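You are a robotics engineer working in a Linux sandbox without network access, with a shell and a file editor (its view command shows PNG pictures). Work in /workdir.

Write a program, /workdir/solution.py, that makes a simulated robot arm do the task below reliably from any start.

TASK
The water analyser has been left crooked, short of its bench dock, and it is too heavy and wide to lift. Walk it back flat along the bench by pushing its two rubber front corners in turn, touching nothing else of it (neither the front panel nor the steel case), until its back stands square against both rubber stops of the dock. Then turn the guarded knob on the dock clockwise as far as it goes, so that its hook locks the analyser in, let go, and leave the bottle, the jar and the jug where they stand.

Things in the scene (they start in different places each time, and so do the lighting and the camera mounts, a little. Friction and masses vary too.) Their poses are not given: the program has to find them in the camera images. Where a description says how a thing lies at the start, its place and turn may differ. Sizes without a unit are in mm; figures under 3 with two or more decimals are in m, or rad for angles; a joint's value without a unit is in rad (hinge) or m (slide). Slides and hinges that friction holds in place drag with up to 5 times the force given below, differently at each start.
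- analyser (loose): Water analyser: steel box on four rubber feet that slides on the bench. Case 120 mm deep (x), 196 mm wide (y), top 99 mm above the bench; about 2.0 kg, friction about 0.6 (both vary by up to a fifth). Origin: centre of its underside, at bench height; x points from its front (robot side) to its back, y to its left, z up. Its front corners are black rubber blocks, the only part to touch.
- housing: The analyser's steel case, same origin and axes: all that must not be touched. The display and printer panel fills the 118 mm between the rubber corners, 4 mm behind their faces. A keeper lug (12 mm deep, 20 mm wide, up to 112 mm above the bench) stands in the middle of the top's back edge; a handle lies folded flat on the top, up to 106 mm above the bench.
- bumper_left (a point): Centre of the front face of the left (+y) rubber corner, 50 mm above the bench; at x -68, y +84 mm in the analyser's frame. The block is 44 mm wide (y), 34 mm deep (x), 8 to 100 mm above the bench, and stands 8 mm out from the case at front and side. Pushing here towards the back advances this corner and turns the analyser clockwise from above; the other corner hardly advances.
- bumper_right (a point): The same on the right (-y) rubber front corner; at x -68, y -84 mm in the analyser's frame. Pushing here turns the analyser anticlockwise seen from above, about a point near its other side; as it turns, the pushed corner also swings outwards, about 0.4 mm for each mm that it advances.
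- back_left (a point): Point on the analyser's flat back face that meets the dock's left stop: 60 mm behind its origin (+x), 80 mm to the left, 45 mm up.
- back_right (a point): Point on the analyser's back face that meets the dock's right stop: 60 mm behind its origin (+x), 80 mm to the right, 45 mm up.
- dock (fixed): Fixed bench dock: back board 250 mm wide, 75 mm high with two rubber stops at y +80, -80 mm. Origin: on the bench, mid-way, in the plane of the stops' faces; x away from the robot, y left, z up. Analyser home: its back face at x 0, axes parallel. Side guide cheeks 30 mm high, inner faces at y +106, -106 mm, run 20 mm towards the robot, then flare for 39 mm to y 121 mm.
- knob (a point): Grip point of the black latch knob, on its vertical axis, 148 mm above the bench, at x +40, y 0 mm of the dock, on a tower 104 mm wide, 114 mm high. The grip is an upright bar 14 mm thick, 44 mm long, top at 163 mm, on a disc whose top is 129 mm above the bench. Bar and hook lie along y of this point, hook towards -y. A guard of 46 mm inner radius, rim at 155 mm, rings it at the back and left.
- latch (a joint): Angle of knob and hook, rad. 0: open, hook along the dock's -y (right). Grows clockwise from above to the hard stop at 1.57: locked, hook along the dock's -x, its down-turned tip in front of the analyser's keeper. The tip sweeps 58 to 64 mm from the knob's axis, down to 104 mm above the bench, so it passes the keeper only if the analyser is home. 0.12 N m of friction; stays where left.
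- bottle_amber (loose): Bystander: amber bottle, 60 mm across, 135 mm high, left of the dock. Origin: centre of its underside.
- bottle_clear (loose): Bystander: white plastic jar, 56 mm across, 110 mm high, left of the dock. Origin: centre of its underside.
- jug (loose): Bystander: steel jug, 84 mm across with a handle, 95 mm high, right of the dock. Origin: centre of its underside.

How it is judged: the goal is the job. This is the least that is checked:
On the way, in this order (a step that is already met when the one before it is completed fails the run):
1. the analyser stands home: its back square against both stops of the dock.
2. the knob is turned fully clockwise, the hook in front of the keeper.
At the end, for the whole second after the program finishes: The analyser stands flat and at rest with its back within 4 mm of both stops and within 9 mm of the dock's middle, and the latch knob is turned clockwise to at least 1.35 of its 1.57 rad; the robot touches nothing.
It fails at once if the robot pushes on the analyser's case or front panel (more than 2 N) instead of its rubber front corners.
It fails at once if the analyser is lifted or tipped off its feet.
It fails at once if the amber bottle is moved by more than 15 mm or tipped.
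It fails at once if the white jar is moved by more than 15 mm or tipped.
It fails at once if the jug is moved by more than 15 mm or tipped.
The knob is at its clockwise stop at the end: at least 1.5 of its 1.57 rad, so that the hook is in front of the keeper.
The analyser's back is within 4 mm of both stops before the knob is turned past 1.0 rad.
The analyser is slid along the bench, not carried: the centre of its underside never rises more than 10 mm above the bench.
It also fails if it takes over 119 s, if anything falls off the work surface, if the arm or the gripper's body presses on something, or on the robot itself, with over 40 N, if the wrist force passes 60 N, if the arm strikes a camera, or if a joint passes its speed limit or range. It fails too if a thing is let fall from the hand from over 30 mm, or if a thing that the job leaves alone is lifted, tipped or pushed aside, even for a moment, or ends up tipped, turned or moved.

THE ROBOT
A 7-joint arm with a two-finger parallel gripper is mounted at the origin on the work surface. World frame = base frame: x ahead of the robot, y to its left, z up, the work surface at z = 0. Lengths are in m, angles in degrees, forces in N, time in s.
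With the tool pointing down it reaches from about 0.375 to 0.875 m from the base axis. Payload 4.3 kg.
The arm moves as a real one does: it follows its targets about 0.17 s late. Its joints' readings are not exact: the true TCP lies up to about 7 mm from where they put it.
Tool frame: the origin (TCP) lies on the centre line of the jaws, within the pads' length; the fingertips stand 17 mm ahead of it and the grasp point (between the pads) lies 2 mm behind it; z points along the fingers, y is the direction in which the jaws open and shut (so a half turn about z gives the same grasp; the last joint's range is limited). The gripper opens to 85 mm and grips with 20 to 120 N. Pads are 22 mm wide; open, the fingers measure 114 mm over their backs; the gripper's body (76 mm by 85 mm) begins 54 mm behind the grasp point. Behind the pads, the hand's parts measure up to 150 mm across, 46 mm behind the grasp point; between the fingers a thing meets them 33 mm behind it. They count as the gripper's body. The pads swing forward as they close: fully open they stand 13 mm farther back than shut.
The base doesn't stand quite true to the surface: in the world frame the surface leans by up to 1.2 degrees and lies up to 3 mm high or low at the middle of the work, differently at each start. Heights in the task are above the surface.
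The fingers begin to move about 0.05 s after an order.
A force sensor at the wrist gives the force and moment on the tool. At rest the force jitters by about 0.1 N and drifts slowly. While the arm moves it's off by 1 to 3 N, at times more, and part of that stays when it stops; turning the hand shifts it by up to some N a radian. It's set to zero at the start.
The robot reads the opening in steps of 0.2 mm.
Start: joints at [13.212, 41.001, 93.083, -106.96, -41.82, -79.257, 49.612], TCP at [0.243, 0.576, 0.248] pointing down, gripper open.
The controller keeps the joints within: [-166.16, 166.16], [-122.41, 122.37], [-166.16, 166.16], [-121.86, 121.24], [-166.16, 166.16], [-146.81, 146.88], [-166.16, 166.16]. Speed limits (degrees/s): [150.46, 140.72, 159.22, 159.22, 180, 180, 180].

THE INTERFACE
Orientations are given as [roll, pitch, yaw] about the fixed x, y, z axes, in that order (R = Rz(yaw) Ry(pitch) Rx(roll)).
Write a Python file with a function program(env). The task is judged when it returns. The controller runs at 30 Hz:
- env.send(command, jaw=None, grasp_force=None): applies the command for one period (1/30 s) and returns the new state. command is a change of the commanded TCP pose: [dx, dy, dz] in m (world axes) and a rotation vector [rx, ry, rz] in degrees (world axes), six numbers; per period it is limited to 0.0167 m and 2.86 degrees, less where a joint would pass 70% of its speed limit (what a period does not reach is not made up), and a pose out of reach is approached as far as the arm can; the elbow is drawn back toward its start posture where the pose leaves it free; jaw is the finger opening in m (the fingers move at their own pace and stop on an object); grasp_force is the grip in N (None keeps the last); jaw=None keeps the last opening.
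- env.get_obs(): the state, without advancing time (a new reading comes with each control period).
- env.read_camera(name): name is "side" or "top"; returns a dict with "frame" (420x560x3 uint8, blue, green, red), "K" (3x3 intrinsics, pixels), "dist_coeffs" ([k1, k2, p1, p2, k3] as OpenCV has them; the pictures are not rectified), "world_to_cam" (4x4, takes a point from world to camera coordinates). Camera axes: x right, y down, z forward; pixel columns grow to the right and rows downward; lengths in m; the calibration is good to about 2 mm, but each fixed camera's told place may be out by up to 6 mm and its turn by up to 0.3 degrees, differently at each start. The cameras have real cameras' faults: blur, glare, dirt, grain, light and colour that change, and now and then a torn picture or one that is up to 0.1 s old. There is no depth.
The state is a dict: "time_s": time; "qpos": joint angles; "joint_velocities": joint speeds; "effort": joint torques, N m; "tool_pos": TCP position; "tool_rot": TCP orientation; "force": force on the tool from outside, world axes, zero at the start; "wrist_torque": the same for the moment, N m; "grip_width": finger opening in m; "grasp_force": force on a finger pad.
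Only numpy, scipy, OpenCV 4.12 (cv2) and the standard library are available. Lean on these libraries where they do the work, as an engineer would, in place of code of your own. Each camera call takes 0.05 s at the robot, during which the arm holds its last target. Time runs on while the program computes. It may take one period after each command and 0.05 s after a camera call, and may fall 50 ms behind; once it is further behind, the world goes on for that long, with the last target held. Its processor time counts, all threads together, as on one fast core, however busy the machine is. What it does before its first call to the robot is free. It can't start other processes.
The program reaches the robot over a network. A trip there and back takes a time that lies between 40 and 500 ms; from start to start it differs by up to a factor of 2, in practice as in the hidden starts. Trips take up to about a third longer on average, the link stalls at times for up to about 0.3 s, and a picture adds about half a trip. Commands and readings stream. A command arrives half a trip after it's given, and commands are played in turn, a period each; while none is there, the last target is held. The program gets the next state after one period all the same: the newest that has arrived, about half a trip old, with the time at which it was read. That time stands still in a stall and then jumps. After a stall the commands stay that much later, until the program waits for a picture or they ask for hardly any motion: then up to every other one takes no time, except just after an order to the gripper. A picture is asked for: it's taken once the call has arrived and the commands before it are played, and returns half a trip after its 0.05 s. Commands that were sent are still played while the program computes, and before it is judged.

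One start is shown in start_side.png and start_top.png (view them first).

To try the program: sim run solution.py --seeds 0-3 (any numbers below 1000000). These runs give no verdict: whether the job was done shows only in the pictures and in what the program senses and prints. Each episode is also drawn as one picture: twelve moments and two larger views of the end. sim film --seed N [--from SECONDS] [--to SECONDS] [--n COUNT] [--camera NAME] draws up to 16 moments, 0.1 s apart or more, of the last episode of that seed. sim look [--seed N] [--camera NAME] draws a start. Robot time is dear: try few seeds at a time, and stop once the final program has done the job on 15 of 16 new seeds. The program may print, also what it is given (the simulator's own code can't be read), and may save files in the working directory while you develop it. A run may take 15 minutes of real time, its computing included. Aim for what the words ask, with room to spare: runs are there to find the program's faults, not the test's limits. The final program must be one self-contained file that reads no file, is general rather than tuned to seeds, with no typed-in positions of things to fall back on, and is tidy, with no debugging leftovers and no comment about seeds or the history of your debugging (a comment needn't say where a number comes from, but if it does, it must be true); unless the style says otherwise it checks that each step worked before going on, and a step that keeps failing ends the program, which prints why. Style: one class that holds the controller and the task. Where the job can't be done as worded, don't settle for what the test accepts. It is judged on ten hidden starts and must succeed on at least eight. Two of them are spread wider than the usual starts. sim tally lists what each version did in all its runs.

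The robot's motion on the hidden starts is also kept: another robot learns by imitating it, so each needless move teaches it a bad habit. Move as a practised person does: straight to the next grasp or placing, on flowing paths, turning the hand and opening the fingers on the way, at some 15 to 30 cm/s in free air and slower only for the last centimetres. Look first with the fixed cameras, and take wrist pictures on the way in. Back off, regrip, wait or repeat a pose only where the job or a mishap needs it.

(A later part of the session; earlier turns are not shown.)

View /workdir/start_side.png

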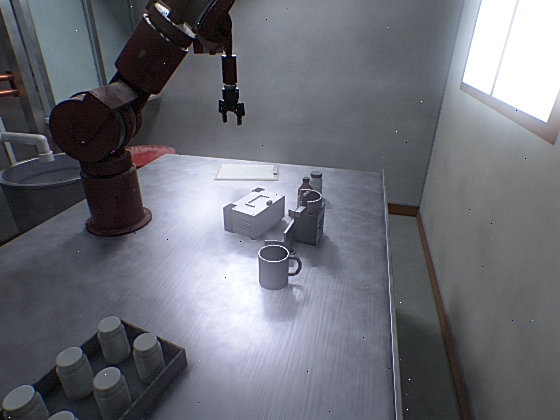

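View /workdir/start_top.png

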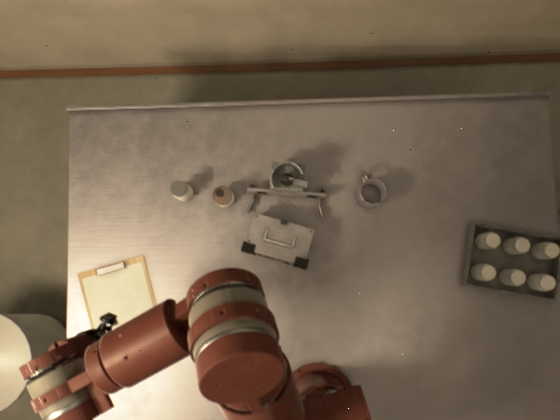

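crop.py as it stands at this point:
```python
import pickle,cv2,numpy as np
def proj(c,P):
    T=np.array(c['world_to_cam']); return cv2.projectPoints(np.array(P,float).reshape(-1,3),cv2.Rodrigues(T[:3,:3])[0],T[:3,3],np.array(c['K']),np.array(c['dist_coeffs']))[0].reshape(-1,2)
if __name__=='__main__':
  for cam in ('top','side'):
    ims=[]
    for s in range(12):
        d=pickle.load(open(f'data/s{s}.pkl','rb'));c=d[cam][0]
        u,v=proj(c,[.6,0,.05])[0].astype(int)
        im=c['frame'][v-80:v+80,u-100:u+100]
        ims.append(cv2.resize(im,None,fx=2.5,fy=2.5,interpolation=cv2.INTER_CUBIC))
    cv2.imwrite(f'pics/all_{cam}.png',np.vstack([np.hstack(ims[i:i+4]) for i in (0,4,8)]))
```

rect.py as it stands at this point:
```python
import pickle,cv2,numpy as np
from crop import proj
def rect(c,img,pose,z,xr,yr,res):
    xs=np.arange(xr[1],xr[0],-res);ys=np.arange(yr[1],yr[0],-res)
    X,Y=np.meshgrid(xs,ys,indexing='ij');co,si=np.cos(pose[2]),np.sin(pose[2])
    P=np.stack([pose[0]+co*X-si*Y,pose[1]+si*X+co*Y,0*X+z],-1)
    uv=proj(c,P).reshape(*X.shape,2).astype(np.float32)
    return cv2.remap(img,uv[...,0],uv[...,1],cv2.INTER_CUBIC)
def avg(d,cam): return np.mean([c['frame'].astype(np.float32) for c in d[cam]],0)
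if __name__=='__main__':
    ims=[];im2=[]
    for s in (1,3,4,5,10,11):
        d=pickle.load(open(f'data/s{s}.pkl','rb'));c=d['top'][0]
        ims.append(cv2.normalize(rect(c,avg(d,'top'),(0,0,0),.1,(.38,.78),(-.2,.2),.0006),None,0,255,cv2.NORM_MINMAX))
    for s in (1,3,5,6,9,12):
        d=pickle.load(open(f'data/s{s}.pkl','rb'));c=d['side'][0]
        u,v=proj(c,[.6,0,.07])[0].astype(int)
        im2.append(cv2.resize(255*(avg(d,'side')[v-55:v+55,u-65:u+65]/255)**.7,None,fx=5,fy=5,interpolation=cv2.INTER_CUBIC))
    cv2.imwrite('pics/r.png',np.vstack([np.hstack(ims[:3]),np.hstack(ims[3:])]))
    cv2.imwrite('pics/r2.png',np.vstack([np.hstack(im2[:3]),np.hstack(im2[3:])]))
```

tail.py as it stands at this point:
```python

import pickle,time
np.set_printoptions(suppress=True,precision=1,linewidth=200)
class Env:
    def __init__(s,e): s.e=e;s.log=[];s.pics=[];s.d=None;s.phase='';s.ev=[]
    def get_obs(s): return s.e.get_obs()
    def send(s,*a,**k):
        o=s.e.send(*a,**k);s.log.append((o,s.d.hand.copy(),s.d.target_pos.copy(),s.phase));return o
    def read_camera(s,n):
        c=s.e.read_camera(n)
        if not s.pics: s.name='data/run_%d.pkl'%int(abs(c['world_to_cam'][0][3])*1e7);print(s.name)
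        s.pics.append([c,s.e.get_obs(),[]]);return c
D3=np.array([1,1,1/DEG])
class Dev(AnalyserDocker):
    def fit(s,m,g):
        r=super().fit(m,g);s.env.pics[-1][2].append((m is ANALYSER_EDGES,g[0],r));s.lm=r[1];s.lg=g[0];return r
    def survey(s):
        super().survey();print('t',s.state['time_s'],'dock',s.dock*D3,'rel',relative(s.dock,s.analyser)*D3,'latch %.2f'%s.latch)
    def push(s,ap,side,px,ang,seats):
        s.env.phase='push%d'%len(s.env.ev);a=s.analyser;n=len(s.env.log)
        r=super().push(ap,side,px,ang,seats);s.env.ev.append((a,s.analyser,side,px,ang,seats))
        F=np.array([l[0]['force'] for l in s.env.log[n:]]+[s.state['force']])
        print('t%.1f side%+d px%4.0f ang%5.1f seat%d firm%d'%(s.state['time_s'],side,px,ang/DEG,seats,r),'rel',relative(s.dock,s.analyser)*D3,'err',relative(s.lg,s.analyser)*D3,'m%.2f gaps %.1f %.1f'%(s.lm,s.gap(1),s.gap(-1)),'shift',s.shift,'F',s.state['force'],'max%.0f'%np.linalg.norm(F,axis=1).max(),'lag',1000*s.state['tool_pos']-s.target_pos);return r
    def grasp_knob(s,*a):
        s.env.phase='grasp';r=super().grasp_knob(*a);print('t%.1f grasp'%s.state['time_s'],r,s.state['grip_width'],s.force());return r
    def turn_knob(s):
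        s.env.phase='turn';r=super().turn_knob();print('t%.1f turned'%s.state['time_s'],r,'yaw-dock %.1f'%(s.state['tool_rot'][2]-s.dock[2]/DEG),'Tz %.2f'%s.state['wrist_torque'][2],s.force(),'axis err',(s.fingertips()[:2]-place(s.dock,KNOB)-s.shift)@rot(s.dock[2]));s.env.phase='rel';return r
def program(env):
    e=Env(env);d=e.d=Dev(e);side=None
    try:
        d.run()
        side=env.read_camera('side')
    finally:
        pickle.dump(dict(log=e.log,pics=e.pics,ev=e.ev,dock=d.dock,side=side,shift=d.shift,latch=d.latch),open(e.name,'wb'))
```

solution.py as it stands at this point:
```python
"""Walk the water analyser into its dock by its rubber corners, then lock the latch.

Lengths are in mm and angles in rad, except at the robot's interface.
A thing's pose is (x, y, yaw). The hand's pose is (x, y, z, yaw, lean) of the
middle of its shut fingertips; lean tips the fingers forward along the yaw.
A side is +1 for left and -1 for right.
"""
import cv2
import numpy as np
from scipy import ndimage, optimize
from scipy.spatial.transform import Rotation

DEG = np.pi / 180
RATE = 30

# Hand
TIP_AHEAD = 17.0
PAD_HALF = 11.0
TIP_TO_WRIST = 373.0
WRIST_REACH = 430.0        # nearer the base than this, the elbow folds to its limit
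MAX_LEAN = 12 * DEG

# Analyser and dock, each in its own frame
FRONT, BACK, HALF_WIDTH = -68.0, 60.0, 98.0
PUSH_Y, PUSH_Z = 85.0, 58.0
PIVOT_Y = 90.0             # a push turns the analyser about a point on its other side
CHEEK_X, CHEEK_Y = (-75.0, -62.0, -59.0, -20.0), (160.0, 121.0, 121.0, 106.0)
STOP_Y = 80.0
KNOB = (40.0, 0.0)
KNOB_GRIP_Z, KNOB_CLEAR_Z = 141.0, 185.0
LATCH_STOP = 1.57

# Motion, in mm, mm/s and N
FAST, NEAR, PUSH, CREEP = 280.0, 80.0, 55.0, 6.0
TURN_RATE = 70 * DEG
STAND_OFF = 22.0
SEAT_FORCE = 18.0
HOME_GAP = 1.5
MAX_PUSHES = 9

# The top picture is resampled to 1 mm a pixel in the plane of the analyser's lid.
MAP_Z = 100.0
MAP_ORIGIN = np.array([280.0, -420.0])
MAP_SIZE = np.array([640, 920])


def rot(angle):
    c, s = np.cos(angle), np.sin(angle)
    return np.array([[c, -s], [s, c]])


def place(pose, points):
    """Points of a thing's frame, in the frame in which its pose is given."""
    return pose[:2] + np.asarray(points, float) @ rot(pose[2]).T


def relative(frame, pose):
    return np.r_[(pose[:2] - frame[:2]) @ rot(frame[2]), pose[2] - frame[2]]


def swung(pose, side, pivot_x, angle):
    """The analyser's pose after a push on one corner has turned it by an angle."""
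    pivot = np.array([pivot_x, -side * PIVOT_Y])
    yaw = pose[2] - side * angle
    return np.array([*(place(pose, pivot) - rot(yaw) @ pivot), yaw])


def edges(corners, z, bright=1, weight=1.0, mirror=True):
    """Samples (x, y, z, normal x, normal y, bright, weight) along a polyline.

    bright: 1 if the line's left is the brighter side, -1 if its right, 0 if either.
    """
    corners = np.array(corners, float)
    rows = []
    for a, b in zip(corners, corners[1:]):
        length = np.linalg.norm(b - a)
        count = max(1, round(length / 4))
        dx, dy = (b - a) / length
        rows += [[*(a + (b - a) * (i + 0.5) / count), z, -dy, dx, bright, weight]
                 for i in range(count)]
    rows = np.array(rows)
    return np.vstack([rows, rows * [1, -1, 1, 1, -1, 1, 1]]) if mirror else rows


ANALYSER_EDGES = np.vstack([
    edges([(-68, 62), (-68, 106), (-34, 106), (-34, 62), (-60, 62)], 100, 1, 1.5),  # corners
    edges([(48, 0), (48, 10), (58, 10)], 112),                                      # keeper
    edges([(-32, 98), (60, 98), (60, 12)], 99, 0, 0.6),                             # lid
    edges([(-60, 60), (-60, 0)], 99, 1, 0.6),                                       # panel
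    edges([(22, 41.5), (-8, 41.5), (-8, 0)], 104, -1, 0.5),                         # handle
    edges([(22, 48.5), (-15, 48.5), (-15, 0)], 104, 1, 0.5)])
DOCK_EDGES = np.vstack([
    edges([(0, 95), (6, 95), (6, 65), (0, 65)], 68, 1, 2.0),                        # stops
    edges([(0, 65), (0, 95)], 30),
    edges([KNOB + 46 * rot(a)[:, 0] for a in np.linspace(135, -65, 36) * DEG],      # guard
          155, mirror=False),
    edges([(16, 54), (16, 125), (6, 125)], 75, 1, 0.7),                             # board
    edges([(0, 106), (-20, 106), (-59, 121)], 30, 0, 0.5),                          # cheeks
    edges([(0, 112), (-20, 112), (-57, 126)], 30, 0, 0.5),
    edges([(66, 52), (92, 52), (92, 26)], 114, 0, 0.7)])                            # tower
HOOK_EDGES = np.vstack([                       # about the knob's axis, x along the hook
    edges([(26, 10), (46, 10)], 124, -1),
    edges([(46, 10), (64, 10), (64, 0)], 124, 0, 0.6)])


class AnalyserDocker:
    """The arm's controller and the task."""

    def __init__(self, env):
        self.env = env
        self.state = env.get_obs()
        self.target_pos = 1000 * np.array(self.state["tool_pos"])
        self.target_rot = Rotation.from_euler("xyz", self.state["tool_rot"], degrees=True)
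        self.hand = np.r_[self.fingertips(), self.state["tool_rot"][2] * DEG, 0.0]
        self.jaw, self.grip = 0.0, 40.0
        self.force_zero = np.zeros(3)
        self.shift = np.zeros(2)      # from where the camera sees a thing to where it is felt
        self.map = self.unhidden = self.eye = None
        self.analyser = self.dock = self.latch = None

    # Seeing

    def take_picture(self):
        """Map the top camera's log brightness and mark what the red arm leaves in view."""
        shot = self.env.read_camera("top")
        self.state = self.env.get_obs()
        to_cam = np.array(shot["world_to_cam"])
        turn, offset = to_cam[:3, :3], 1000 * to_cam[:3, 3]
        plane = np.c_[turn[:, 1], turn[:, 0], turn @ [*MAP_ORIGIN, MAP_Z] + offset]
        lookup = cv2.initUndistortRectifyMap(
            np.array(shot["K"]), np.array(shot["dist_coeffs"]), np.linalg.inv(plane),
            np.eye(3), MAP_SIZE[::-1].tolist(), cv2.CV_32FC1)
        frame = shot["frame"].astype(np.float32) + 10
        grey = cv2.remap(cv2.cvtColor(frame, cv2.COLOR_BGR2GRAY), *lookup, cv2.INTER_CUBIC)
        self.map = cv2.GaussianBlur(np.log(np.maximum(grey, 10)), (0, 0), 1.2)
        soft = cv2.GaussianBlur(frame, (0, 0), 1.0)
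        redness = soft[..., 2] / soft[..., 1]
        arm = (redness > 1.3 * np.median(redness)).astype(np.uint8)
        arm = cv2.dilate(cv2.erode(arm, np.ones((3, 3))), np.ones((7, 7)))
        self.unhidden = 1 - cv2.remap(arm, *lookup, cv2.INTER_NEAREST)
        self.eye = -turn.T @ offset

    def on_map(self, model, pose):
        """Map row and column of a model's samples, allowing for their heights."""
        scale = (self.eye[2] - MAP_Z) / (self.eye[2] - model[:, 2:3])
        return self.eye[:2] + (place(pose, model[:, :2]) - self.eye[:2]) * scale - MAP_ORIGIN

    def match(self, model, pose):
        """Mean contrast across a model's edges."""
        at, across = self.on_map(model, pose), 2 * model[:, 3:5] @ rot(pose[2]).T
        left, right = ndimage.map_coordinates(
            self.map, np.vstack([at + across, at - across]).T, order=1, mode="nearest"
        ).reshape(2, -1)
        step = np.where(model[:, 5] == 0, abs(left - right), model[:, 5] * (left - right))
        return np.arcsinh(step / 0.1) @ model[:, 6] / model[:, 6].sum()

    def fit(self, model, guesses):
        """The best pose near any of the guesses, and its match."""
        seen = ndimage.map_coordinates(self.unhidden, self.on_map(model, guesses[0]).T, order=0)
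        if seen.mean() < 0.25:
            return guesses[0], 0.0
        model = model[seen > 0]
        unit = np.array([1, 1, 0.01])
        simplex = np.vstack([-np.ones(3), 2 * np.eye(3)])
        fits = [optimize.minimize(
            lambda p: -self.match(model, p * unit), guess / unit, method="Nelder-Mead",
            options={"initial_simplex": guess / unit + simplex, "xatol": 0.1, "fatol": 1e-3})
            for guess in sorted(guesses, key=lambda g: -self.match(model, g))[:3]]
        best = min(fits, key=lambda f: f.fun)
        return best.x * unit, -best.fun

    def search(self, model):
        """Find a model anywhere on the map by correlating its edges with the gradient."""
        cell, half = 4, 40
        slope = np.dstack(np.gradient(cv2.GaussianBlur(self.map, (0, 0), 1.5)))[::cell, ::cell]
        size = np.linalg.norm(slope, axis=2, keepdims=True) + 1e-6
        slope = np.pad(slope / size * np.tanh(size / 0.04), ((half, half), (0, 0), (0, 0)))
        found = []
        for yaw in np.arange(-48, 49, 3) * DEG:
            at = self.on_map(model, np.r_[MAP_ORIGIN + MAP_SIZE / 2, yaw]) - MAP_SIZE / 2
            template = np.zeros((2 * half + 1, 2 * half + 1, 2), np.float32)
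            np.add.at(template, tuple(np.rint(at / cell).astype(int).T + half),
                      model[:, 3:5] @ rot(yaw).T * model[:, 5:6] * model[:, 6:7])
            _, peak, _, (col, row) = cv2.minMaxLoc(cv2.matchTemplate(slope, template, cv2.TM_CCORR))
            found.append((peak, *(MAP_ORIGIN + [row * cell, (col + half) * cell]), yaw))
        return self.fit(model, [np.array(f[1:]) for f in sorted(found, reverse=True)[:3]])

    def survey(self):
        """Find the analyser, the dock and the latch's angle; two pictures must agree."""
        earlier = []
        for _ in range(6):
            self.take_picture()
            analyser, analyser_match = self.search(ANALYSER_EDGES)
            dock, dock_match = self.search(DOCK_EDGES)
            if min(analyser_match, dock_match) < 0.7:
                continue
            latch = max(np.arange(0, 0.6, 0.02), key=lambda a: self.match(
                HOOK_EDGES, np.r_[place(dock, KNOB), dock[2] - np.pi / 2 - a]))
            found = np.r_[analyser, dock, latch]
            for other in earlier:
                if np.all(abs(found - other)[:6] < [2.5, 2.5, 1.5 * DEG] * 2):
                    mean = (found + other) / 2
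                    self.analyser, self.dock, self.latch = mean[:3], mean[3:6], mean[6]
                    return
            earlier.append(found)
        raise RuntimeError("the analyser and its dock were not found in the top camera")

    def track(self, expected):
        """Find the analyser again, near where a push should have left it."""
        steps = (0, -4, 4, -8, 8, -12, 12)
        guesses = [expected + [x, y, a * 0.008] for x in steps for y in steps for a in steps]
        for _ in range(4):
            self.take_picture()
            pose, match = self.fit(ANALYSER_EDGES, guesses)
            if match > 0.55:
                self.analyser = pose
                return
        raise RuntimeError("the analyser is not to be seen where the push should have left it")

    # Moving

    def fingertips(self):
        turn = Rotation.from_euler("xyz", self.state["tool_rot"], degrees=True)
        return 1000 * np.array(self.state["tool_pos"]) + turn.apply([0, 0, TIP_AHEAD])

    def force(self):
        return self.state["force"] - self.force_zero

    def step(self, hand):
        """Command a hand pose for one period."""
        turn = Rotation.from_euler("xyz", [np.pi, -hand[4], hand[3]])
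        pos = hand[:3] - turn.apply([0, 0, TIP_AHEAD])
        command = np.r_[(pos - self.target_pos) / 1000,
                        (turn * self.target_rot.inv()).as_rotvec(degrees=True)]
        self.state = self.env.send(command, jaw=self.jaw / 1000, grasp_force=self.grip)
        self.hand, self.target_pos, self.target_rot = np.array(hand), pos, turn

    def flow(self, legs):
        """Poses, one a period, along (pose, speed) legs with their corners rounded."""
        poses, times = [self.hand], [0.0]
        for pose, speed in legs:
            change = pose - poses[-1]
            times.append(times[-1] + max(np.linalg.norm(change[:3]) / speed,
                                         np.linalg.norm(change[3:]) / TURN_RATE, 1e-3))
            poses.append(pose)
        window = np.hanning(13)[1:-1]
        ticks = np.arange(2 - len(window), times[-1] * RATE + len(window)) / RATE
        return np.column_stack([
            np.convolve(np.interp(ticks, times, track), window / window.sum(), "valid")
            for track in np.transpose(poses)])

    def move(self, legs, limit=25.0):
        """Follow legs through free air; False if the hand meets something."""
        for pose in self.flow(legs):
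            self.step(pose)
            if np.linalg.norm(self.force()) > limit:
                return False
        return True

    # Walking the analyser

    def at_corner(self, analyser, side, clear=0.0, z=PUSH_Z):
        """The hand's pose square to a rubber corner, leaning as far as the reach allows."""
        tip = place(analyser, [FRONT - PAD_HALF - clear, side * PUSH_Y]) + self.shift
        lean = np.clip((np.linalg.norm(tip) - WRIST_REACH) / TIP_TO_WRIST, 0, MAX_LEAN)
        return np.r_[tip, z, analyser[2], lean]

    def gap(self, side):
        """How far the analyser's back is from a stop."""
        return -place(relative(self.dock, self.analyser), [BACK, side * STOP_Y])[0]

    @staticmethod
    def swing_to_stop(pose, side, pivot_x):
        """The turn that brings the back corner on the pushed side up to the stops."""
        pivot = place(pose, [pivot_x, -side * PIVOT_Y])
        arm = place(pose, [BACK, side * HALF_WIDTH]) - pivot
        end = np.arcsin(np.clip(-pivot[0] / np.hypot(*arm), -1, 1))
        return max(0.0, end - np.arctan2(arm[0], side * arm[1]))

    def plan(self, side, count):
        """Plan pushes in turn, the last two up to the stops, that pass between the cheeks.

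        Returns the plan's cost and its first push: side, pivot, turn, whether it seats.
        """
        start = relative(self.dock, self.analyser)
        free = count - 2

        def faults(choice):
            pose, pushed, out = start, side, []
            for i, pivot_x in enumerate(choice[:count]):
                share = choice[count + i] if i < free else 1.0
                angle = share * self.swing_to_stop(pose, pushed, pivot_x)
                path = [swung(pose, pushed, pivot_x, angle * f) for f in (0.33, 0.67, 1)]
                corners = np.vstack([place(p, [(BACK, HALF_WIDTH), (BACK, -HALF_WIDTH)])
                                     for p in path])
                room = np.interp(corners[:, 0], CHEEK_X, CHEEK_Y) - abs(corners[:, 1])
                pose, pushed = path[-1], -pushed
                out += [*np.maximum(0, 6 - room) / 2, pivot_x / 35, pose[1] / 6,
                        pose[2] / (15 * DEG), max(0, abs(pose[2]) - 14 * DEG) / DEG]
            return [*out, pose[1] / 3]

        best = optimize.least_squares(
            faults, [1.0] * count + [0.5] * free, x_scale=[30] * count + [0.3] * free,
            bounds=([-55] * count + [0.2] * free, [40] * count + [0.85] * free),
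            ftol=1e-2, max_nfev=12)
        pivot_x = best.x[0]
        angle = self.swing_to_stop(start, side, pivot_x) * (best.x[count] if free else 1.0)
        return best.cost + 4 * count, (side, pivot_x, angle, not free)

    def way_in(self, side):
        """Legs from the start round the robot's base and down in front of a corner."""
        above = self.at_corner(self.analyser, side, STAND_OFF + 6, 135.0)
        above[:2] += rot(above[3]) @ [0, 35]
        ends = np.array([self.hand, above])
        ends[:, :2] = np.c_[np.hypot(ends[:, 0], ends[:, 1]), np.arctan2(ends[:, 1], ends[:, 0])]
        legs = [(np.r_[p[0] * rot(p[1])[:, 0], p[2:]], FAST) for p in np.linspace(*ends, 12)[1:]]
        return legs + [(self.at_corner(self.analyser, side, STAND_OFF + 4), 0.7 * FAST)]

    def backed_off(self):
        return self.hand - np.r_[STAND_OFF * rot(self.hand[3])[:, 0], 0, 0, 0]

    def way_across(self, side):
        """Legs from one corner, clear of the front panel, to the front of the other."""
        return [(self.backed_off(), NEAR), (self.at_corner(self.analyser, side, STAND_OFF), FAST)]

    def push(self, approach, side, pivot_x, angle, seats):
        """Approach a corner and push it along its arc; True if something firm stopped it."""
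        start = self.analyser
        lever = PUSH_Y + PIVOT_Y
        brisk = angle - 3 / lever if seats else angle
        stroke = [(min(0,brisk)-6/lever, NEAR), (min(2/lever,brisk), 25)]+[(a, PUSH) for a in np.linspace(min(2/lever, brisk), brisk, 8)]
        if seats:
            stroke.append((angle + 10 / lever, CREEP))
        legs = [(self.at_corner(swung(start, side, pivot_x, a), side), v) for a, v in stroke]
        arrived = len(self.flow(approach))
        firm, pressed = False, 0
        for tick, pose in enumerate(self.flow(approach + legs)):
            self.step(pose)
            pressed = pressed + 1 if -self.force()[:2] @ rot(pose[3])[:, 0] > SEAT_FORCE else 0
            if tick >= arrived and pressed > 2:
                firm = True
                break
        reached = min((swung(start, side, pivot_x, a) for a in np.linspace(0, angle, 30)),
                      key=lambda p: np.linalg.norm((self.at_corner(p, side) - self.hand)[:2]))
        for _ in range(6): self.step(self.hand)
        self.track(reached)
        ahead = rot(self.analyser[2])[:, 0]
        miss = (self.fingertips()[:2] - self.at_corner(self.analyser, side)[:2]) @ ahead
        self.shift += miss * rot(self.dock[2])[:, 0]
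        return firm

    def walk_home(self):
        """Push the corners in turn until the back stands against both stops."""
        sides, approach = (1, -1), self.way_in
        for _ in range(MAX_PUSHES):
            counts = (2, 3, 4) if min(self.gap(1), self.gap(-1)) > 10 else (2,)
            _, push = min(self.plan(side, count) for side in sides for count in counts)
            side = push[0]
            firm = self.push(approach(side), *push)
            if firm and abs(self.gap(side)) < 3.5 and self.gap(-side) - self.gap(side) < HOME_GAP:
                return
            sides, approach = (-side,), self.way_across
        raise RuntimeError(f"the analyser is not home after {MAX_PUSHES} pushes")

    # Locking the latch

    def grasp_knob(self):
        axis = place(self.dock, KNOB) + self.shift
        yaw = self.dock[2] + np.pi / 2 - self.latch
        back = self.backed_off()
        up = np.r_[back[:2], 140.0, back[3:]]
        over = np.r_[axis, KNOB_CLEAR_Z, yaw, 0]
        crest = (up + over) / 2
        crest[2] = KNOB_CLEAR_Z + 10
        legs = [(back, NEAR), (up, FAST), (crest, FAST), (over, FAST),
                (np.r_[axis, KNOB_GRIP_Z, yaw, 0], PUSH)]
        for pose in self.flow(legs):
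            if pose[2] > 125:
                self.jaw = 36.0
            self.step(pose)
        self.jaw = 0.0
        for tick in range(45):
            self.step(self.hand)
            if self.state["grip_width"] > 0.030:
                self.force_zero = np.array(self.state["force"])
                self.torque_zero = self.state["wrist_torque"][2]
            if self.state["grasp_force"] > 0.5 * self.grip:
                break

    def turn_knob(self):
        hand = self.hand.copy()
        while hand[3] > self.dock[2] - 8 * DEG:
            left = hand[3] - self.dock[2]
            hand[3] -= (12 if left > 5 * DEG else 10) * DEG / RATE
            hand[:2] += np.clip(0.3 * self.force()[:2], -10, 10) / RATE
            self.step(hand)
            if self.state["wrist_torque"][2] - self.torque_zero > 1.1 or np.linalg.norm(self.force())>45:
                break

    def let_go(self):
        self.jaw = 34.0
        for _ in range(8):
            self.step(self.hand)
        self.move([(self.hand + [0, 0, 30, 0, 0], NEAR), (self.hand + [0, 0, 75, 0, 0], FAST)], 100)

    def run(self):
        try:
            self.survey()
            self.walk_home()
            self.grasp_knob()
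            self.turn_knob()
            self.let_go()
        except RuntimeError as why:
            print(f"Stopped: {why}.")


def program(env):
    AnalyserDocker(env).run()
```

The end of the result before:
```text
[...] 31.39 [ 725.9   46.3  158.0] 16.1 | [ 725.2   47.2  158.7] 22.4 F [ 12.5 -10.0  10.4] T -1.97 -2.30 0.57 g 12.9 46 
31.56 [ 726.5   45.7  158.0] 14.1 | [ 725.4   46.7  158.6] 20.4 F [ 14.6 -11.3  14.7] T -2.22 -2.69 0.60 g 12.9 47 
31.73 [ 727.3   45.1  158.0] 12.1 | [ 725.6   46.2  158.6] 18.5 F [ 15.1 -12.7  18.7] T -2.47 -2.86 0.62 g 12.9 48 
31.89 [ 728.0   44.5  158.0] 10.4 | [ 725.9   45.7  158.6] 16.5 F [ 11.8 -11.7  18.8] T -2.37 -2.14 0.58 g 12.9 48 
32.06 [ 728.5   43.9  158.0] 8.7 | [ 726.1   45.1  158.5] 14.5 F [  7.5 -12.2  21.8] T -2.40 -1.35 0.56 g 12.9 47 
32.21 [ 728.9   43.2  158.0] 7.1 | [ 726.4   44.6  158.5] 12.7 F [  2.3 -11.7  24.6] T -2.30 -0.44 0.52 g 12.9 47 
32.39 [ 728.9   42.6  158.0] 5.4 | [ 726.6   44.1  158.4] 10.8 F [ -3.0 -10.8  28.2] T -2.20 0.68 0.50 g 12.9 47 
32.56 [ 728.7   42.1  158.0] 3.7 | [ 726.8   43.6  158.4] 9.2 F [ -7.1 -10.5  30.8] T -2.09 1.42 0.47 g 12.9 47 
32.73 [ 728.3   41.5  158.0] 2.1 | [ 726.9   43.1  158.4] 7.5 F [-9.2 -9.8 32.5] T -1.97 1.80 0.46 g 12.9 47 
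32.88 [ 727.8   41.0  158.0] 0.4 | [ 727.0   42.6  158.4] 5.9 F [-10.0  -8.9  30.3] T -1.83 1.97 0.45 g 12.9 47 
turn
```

```bash
cd /workdir; cat > v2.py <<'E'
import pickle,cv2,numpy as np
from crop import proj
from rect import rect,avg
ims=[]
for s in (0,1):
    d=pickle.load(open(f'data/r{s}.pkl','rb'))
    for c,o,f in d['pics'][2:6]:
        p=o['tool_pos'];im=rect(c,c['frame'],(p[0],p[1],0),.1,(-.14,.16),(-.15,.15),.000625)[:480,:480].copy();cv2.circle(im,(240,256),3,(0,255,0));ims.append(im)
for s in range(8):
    d=pickle.load(open(f'data/s{s}.pkl','rb'));c=d['top'][0]
    im=rect(c,c['frame'],(0,0,0),.015,(-.1,.26),(-.18,.18),.00075)[:480,:480].copy()
    for a in np.arange(0,6.3,.2):cv2.circle(im,(int(240+160*np.cos(a)),int(347+160*np.sin(a))),1,(0,255,0))
    ims.append(im)
cv2.imwrite('pics/f.png',np.vstack([np.hstack(ims[i:i+4]) for i in(0,4,8,12)]))
ims=[]
for cam in('top','side'):
  for s in range(4):
    d=pickle.load(open(f'data/s{s}.pkl','rb'));c=d[cam][0];u,v=proj(c,d['obs']['tool_pos'])[0]
    im=cv2.resize(cv2.getRectSubPix(c['frame'],(80,80),(u,v)),None,fx=6,fy=6,interpolation=cv2.INTER_CUBIC);cv2.circle(im,(240,240),3,(0,255,0));ims.append(im)
cv2.imwrite('pics/m.png',np.vstack([np.hstack(ims[i:i+4]) for i in(0,4)]))
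E
python3 v2.py
```

View /workdir/pics/f.png

View /workdir/pics/m.png

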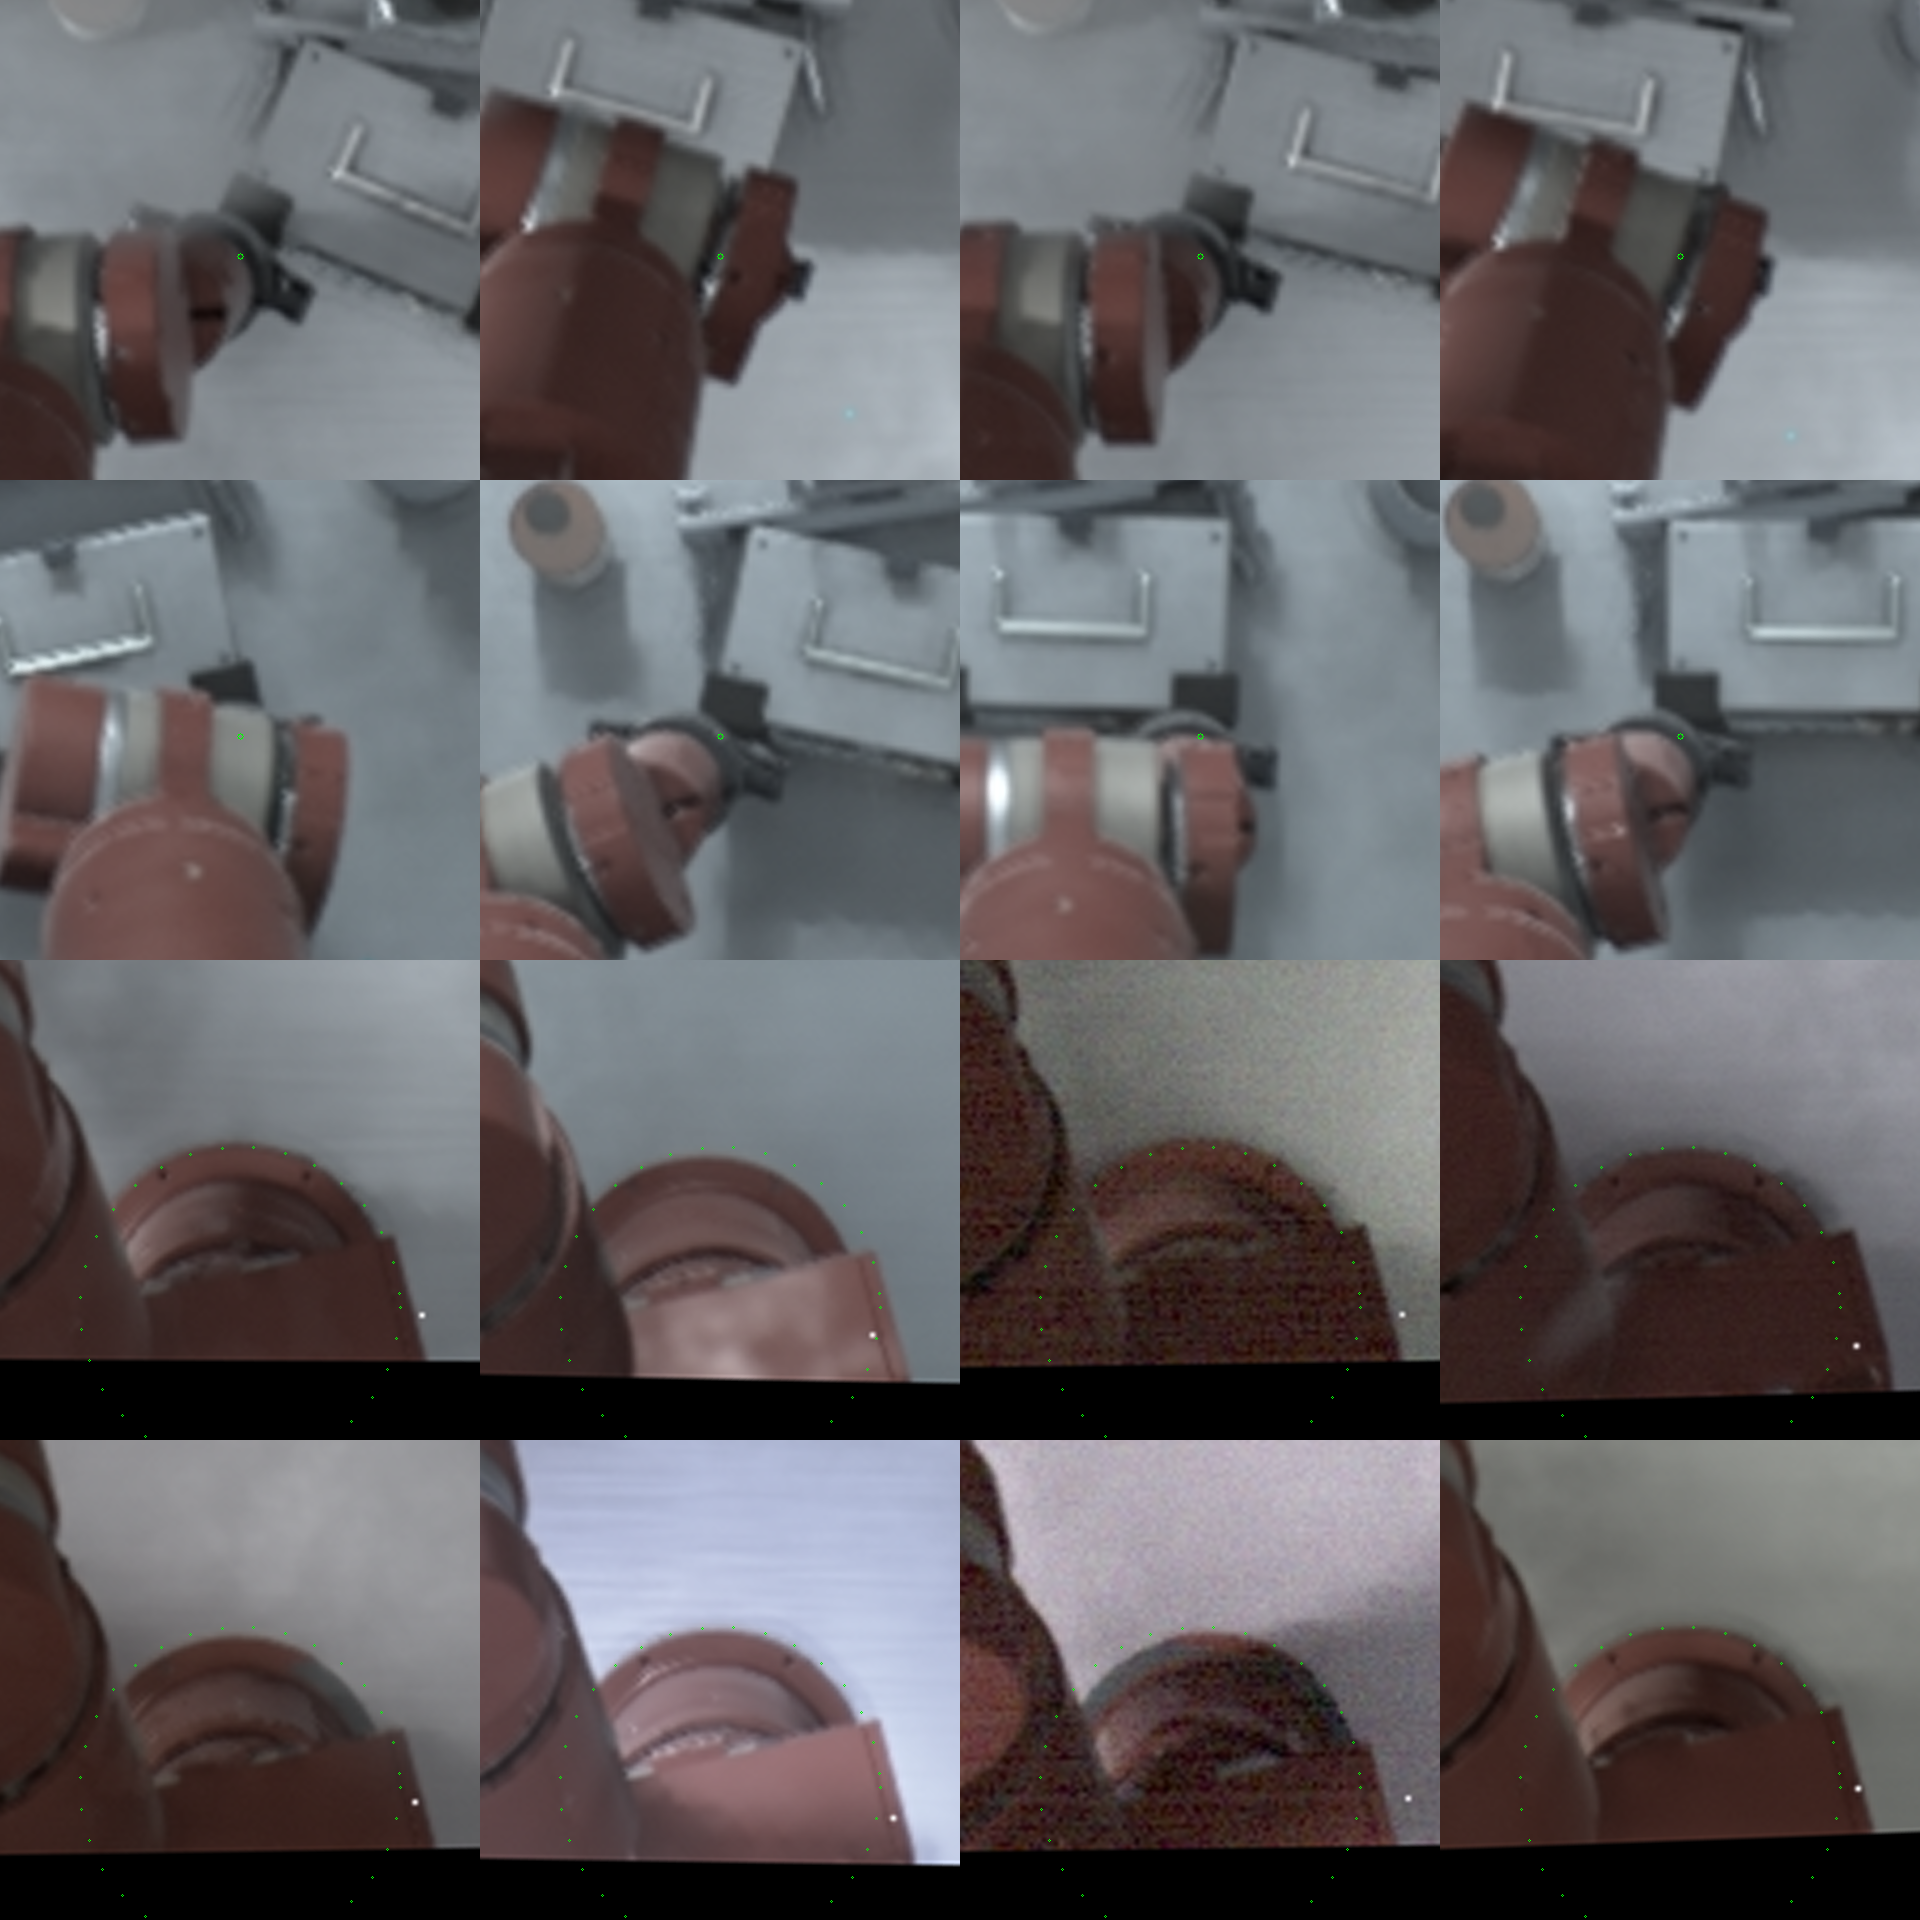

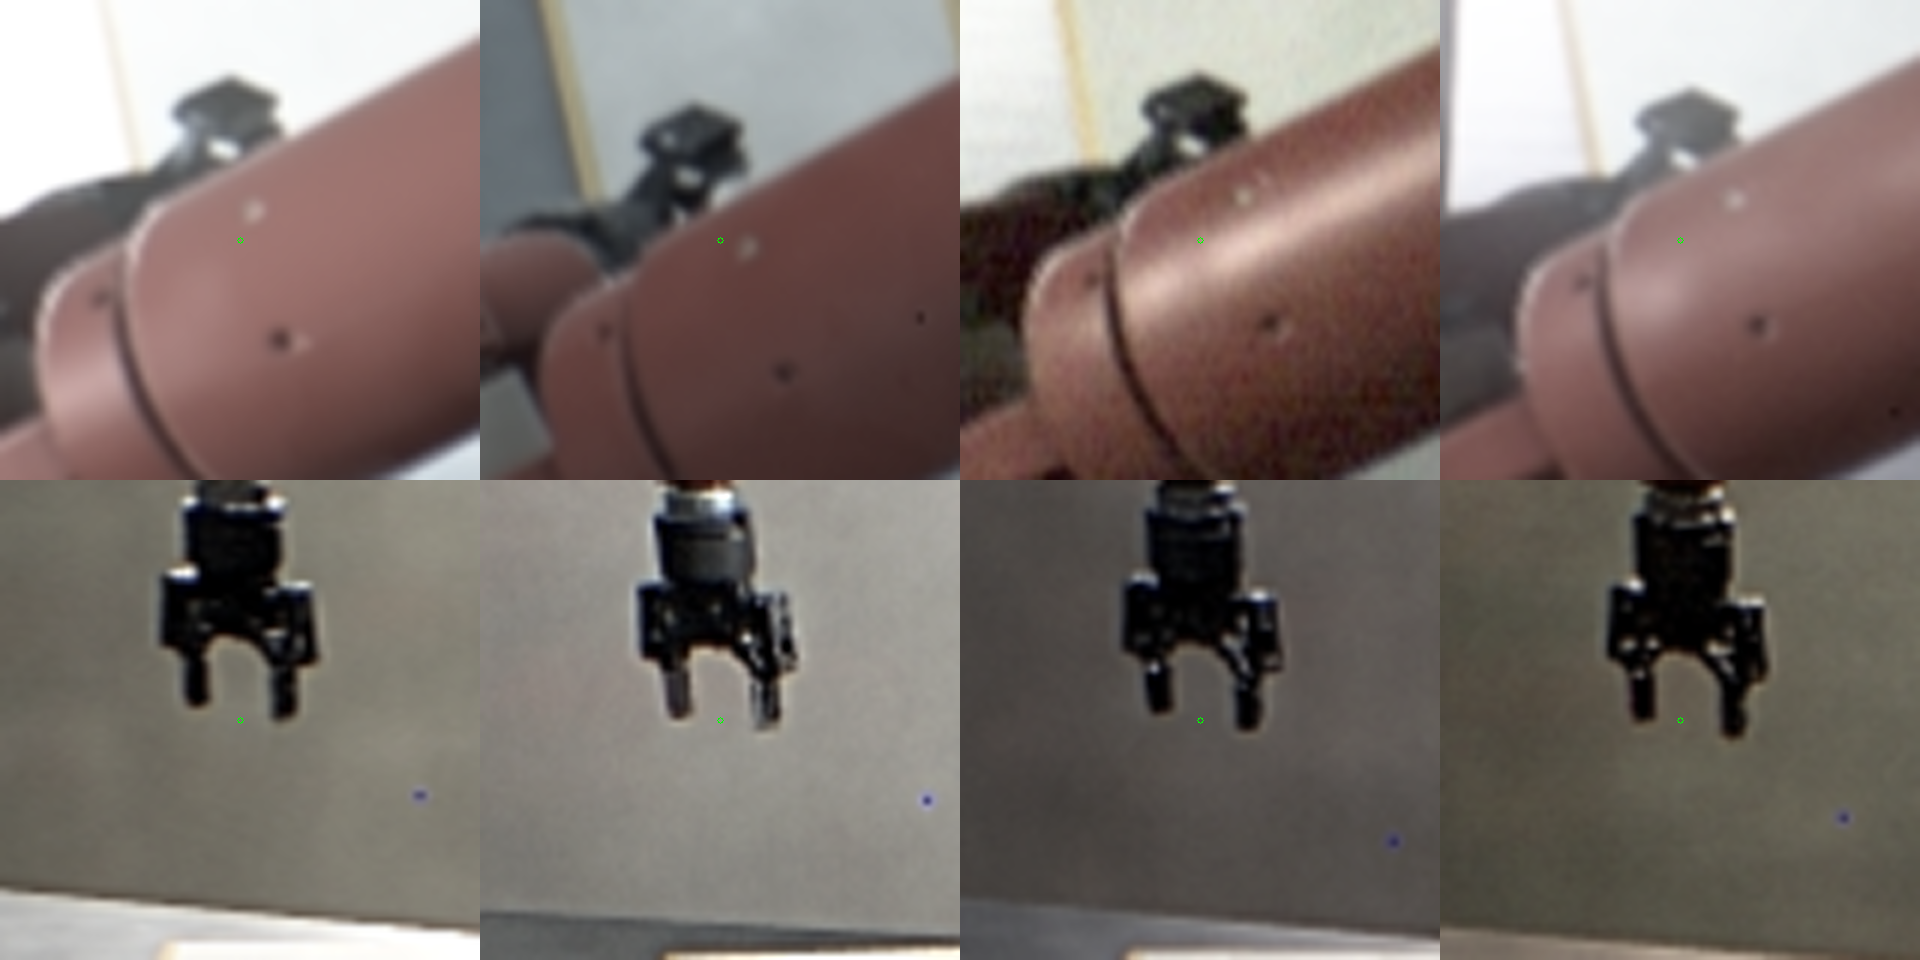

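```bash
cd /workdir; python3 - <<'E'
s=open('solution.py').read()
s=s.replace("np.array([280.0, -420.0])","np.array([40.0, -420.0])").replace("np.array([640, 920])","np.array([880, 920])")
s=s.replace("85.0, 58.0","85.0, 70.0").replace("141.0, 185.0","143.0, 185.0")
s=s.replace('''HOOK_EDGES =''','''FLANGE_EDGES = edges([120 * rot(a)[:, 0] for a in np.linspace(48, 0, 25) * DEG], 15)
HOOK_EDGES =''')
s=s.replace('''FAST, NEAR, PUSH, CREEP = 280.0, 80.0, 55.0, 6.0''','''FAST, NEAR, PUSH, TOUCH, CREEP = 280.0, 80.0, 60.0, 28.0, 3.5
BRAKING = 150.0''').replace("SEAT_FORCE = 18.0","TOUCH_FORCE, SEAT_FORCE, JAM_FORCE = 3.0, 16.0, 30.0")
s=s.replace('''mean[:3], mean[3:6], mean[6]
''','''mean[:3], mean[3:6], mean[6]
                    self.register_base()
''')
s=s.replace('''    def track(self''','''    def register_base(self):
        """Take the camera's error from where it sees the robot's own base flange."""
        steps = (0, -3, 3, -6, 6, -9, 9, -12, 12)
        pose, match = self.fit(FLANGE_EDGES, [np.array([x, y, 0.0]) for x in steps for y in steps], turns=False)
        if match > 0.5 and np.all(abs(pose[:2]) < 17):
            self.shift = -pose[:2]

    def track(self''')
a=s.index("        unit = np.array([1, 1, 0.01])");b=s.index("    def search")
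s=s[:a]+'''        unit = np.array([1, 1, 0.01 if turns else 0])
        options = {"initial_simplex": np.vstack([-np.ones(3), 2 * np.eye(3)]),
                   "xatol": 0.1, "fatol": 1e-3, "maxfev": 120}
        fits = []
        for guess in sorted(guesses, key=lambda g: -self.match(model, g))[:3]:
            best = optimize.minimize(lambda d, g: -self.match(model, g + d * unit), np.zeros(3),
                                     args=(guess,), method="Nelder-Mead", options=options)
            fits.append((guess + best.x * unit, -best.fun))
        return max(fits, key=lambda f: f[1])

'''+s[b:]
s=s.replace("def fit(self, model, guesses):","def fit(self, model, guesses, turns=True):")
s=s.replace('''def swing_to_stop(pose, side, pivot_x):
        """The turn that brings the back corner on the pushed side up to the stops."""''','''def swing_to_stop(pose, side, pivot_x):
        """The turn that brings the back corner on the pushed side up to its stop."""''').replace("[BACK, side * HALF_WIDTH]) - pivot","[BACK, side * HALF_WIDTH]) - pivot")
a=s.index("    def backed_off");b=s.index("    def run(")
s=s[:a]+'''    def way_across(self, side):
        """The leg from one corner, clear of the front panel, to the front of the other."""
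        return [(self.at_corner(self.analyser, side, STAND_OFF), FAST)]

    def push(self, approach, side, pivot_x, angle, seats):
        """Push a corner along its arc, back off and look; True if it was felt to seat."""
        start, lever = self.analyser, PUSH_Y + PIVOT_Y
        face = self.at_corner(start, side)

        def advance(point):
            return (point[:2] - face[:2]) @ rot(start[2])[:, 0]

        def along(travel):
            return self.at_corner(swung(start, side, pivot_x, max(travel, 0) / lever),
                                  side, max(-travel, 0))

        lead_in = 8.0
        for pose in self.flow(approach + [(along(-lead_in - 4), NEAR), (along(5), TOUCH)]):
            self.step(pose)
            if np.linalg.norm(pose[:3] - face[:3]) < lead_in:
                break
        self.force_zero = np.median(self.forces, axis=0)

        stroke, travel, speed = angle * lever, advance(self.hand), TOUCH
        late, rise, seated = None, 0.0, False
        while True:
            end = stroke + (late or 0.0)
            load = min((self.force_zero - list(self.forces)[-2:])[:, :2] @ rot(self.hand[3])[:, 0])
            if late is None and load > TOUCH_FORCE:
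                late = advance(self.fingertips()) - 1.0
            at_stop = advance(self.fingertips()) > advance(along(end)) - 3
            seated = seats and at_stop and speed <= CREEP and load > SEAT_FORCE
            if seated or load > JAM_FORCE or travel > end + (7 if seats else 0):
                break
            wanted = min(TOUCH if travel < 3 else PUSH, np.sqrt(2 * BRAKING * max(0, end - travel - (1.5 if seats else 0))))
            speed = max(CREEP, min(wanted, speed + BRAKING / RATE))
            travel += speed / RATE
            rise += 0.1 * (self.force()[2] - np.clip(self.force()[2], -1, 3)) / RATE
            self.step(along(travel) + [0, 0, rise, 0, 0])

        self.move([(self.hand - np.r_[STAND_OFF * rot(self.hand[3])[:, 0], 0, 0, 0], NEAR)], 99)
        self.late=late;self.over=travel-end
        if late is not None:
            self.shift += late * rot(self.dock[2])[:, 0]
        self.track(swung(start, side, pivot_x, np.clip(travel - (late or 0.0), 0, stroke) / lever))
        return seated

    def walk_home(self):
        """Push the corners in turn until the back stands against both stops."""
        sides, approach, was_seated = (1, -1), self.way_in, False
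        for _ in range(MAX_PUSHES):
            counts = (2, 3, 4) if min(self.gap(1), self.gap(-1)) > 12 else (2,)
            _, (side, pivot_x, angle, seats) = min(self.plan(side, count) for side in sides for count in counts)
            if seats and self.gap(-side) > 12:
                angle, seats = max(0, angle - 3 / (PUSH_Y + PIVOT_Y)), False
            seated = self.push(approach(side), side, pivot_x, angle, seats)
            square = self.gap(-side) - self.gap(side) < HOME_GAP or (was_seated and angle < 1.5 * DEG)
            if seated and square and max(self.gap(1), self.gap(-1)) < 3.5:
                return
            sides, approach, was_seated = (-side,), self.way_across, seated
        raise RuntimeError(f"the analyser is not home after {MAX_PUSHES} pushes")

    # Locking the latch

    def grasp_knob(self):
        axis = place(self.dock, KNOB) + self.shift
        yaw = self.dock[2] + np.pi / 2 - self.latch
        up = np.r_[self.hand[:2], 135.0, self.hand[3:]]
        over = np.r_[axis, KNOB_CLEAR_Z, yaw, 0]
        crest = (up + over) / 2
        crest[2] = KNOB_CLEAR_Z + 10
        legs = [(up, FAST), (crest, FAST), (over, FAST), (np.r_[axis, KNOB_GRIP_Z, yaw, 0], PUSH)]
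        self.grip = 20.0
        for pose in self.flow(legs):
            if pose[2] > 125:
                self.jaw = 36.0
            self.step(pose)
        self.force_zero = np.median(self.forces, axis=0)
        self.torque_zero = self.state["wrist_torque"][2]
        for tick in range(60):
            self.jaw = max(0, self.jaw - 50 / RATE)
            self.step(self.hand + np.r_[0.2 * self.force(), 0, 0] / RATE)
            if self.jaw == 0 and self.state["grasp_force"] > 10 and self.state["grip_width"] < 0.018:
                break

    def turn_knob(self):
        self.grip = 55.0
        hand = self.hand.copy()
        rows, seen = [np.c_[np.zeros((2, 2)), 0.4 * np.eye(2)]], [np.zeros(2)]
        rate, drags = 0.0, []
        while hand[3] > self.dock[2] - 14 * DEG:
            yaw = self.state["tool_rot"][2] * DEG
            free = self.fingertips() + self.force() / 25
            rows.append(np.c_[np.eye(2), rot(yaw)])
            seen.append(free[:2])
            axis, arm = np.linalg.lstsq(np.vstack(rows), np.hstack(seen))[0].reshape(2, 2)
            left = hand[3] - self.dock[2]
            wanted = np.clip(3 * left + 10 * DEG, 10 * DEG, 45 * DEG)
            wanted *= np.interp(np.linalg.norm(self.force()), [15, 35], [1, 0.2])
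            rate = min(wanted, rate + 70 * DEG / RATE)
            hand[3] -= rate / RATE
            hand[:2] += 0.25 * (axis + rot(hand[3]) @ arm - hand[:2])
            hand[2] += 0.05 * (free[2] - hand[2])
            self.step(hand)
            drag = self.state["wrist_torque"][2] - self.torque_zero
            drags.append(drag)
            if yaw - self.dock[2] < 30 * DEG and drag > np.median(drags) + 0.35:
                break

    def let_go(self):
        self.jaw = 34.0
        for _ in range(8):
            self.step(self.hand)
        self.move([(self.hand + [0, 0, 30, 0, 0], NEAR), (self.hand + [0, 0, 75, 0, 0], FAST)], 100)

'''+s[b:]
s=s.replace("import cv2\n","from collections import deque\n\nimport cv2\n",1)
s=s.replace("        self.force_zero = np.zeros(3)\n","        self.force_zero = np.zeros(3)\n        self.forces = deque(maxlen=7)\n")
s=s.replace("        self.hand, self.target_pos, self.target_rot =","        self.forces.append(np.array(self.state[\"force\"]))\n        self.hand, self.target_pos, self.target_rot =")
open('solution.py','w').write(s)
t=open('tail.py').read()
t=t.replace("def fit(s,m,g):","def fit(s,m,g,**k):").replace("fit(m,g);","fit(m,g,**k);").replace("'latch %.2f'%s.latch","'latch %.2f'%s.latch,'base',s.shift,'m%.2f'%s.lm").replace("'F',s.state['force'],'max%.0f'%np.linalg.norm(F,axis=1).max(),'lag',1000*s.state['tool_pos']-s.target_pos","'Fmax',F[np.linalg.norm(F,axis=1).argmax()],'late %.1f over %.1f'%(99 if s.late is None else s.late,s.over)")
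open('tail.py','w').write(t)
E
cat > off.py <<'E'
import pickle,numpy as np,solution as S
np.set_printoptions(suppress=True,precision=2,linewidth=200)
class E:
    def __init__(s,c,o):s.c,s.o=c,o
    def get_obs(s):return s.o
    def read_camera(s,n):return s.c
def mk(c,o):
    d=S.AnalyserDocker(E(c,o));d.take_picture();return d
if __name__=='__main__':
  A=[]
  for s in range(14):
    g=pickle.load(open(f'data/s{s}.pkl','rb'));r=[]
    for c in g['top']:
        d=mk(c,g['obs']);d.unhidden[:]=1;st=(0,-3,3,-6,6,-9,9,-12,12)
        p,m=d.fit(S.FLANGE_EDGES,[np.array([x,y,0.]) for x in st for y in st],turns=False);r+=[*p[:2],m]
    print(s,np.array(r));A.append(r)
  print(np.mean(A,0),np.std(A,0))
E
python3 off.py
```

```text
0 [2.61 2.73 1.54 2.49 2.6  1.54 2.66 2.76 1.54]
1 [-8.29 10.37  1.86 -8.29 10.45  1.86 -8.29 10.4   1.86]
2 [ 7.35  3.31  1.42  5.42  0.36  1.52  5.75 -0.15  1.5 ]
3 [-1.39 -6.94  1.42 -1.42 -7.35  1.42 -1.28 -6.41  1.41]
4 [-8.66  2.71  1.86 -8.67  2.71  1.86 -8.72  2.7   1.86]
5 [-3.24  2.25  1.88 -3.19  2.25  1.88 -3.19  2.25  1.88]
6 [-6.11 -6.98  2.   -6.11 -6.99  1.97 -6.15 -6.73  1.95]
7 [ 0.03 -5.52  1.47  0.03 -5.5   1.46 -0.   -5.62  1.46]
8 [-1.65 -2.53  1.7  -1.71 -2.15  1.7  -1.64 -1.92  1.72]
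9 [3.88 2.09 1.76 4.63 3.43 1.69 4.23 2.79 1.74]
10 [-3.84  3.2   1.93 -3.85  3.01  1.92 -3.88  3.01  1.93]
11 [-10.37  -5.66   1.31 -10.42  -5.66   1.31 -10.44  -5.66   1.33]
12 [-0.72  5.6   1.69 -0.73  6.15  1.69 -0.63  6.36  1.69]
13 [2.59 2.88 2.03 2.62 2.45 2.1  2.71 2.86 2.04]
[-1.99  0.54  1.71 -2.09  0.41  1.71 -2.06  0.47  1.71] [4.97 5.03 0.23 4.81 5.07 0.22 4.83 4.96 0.22]
```

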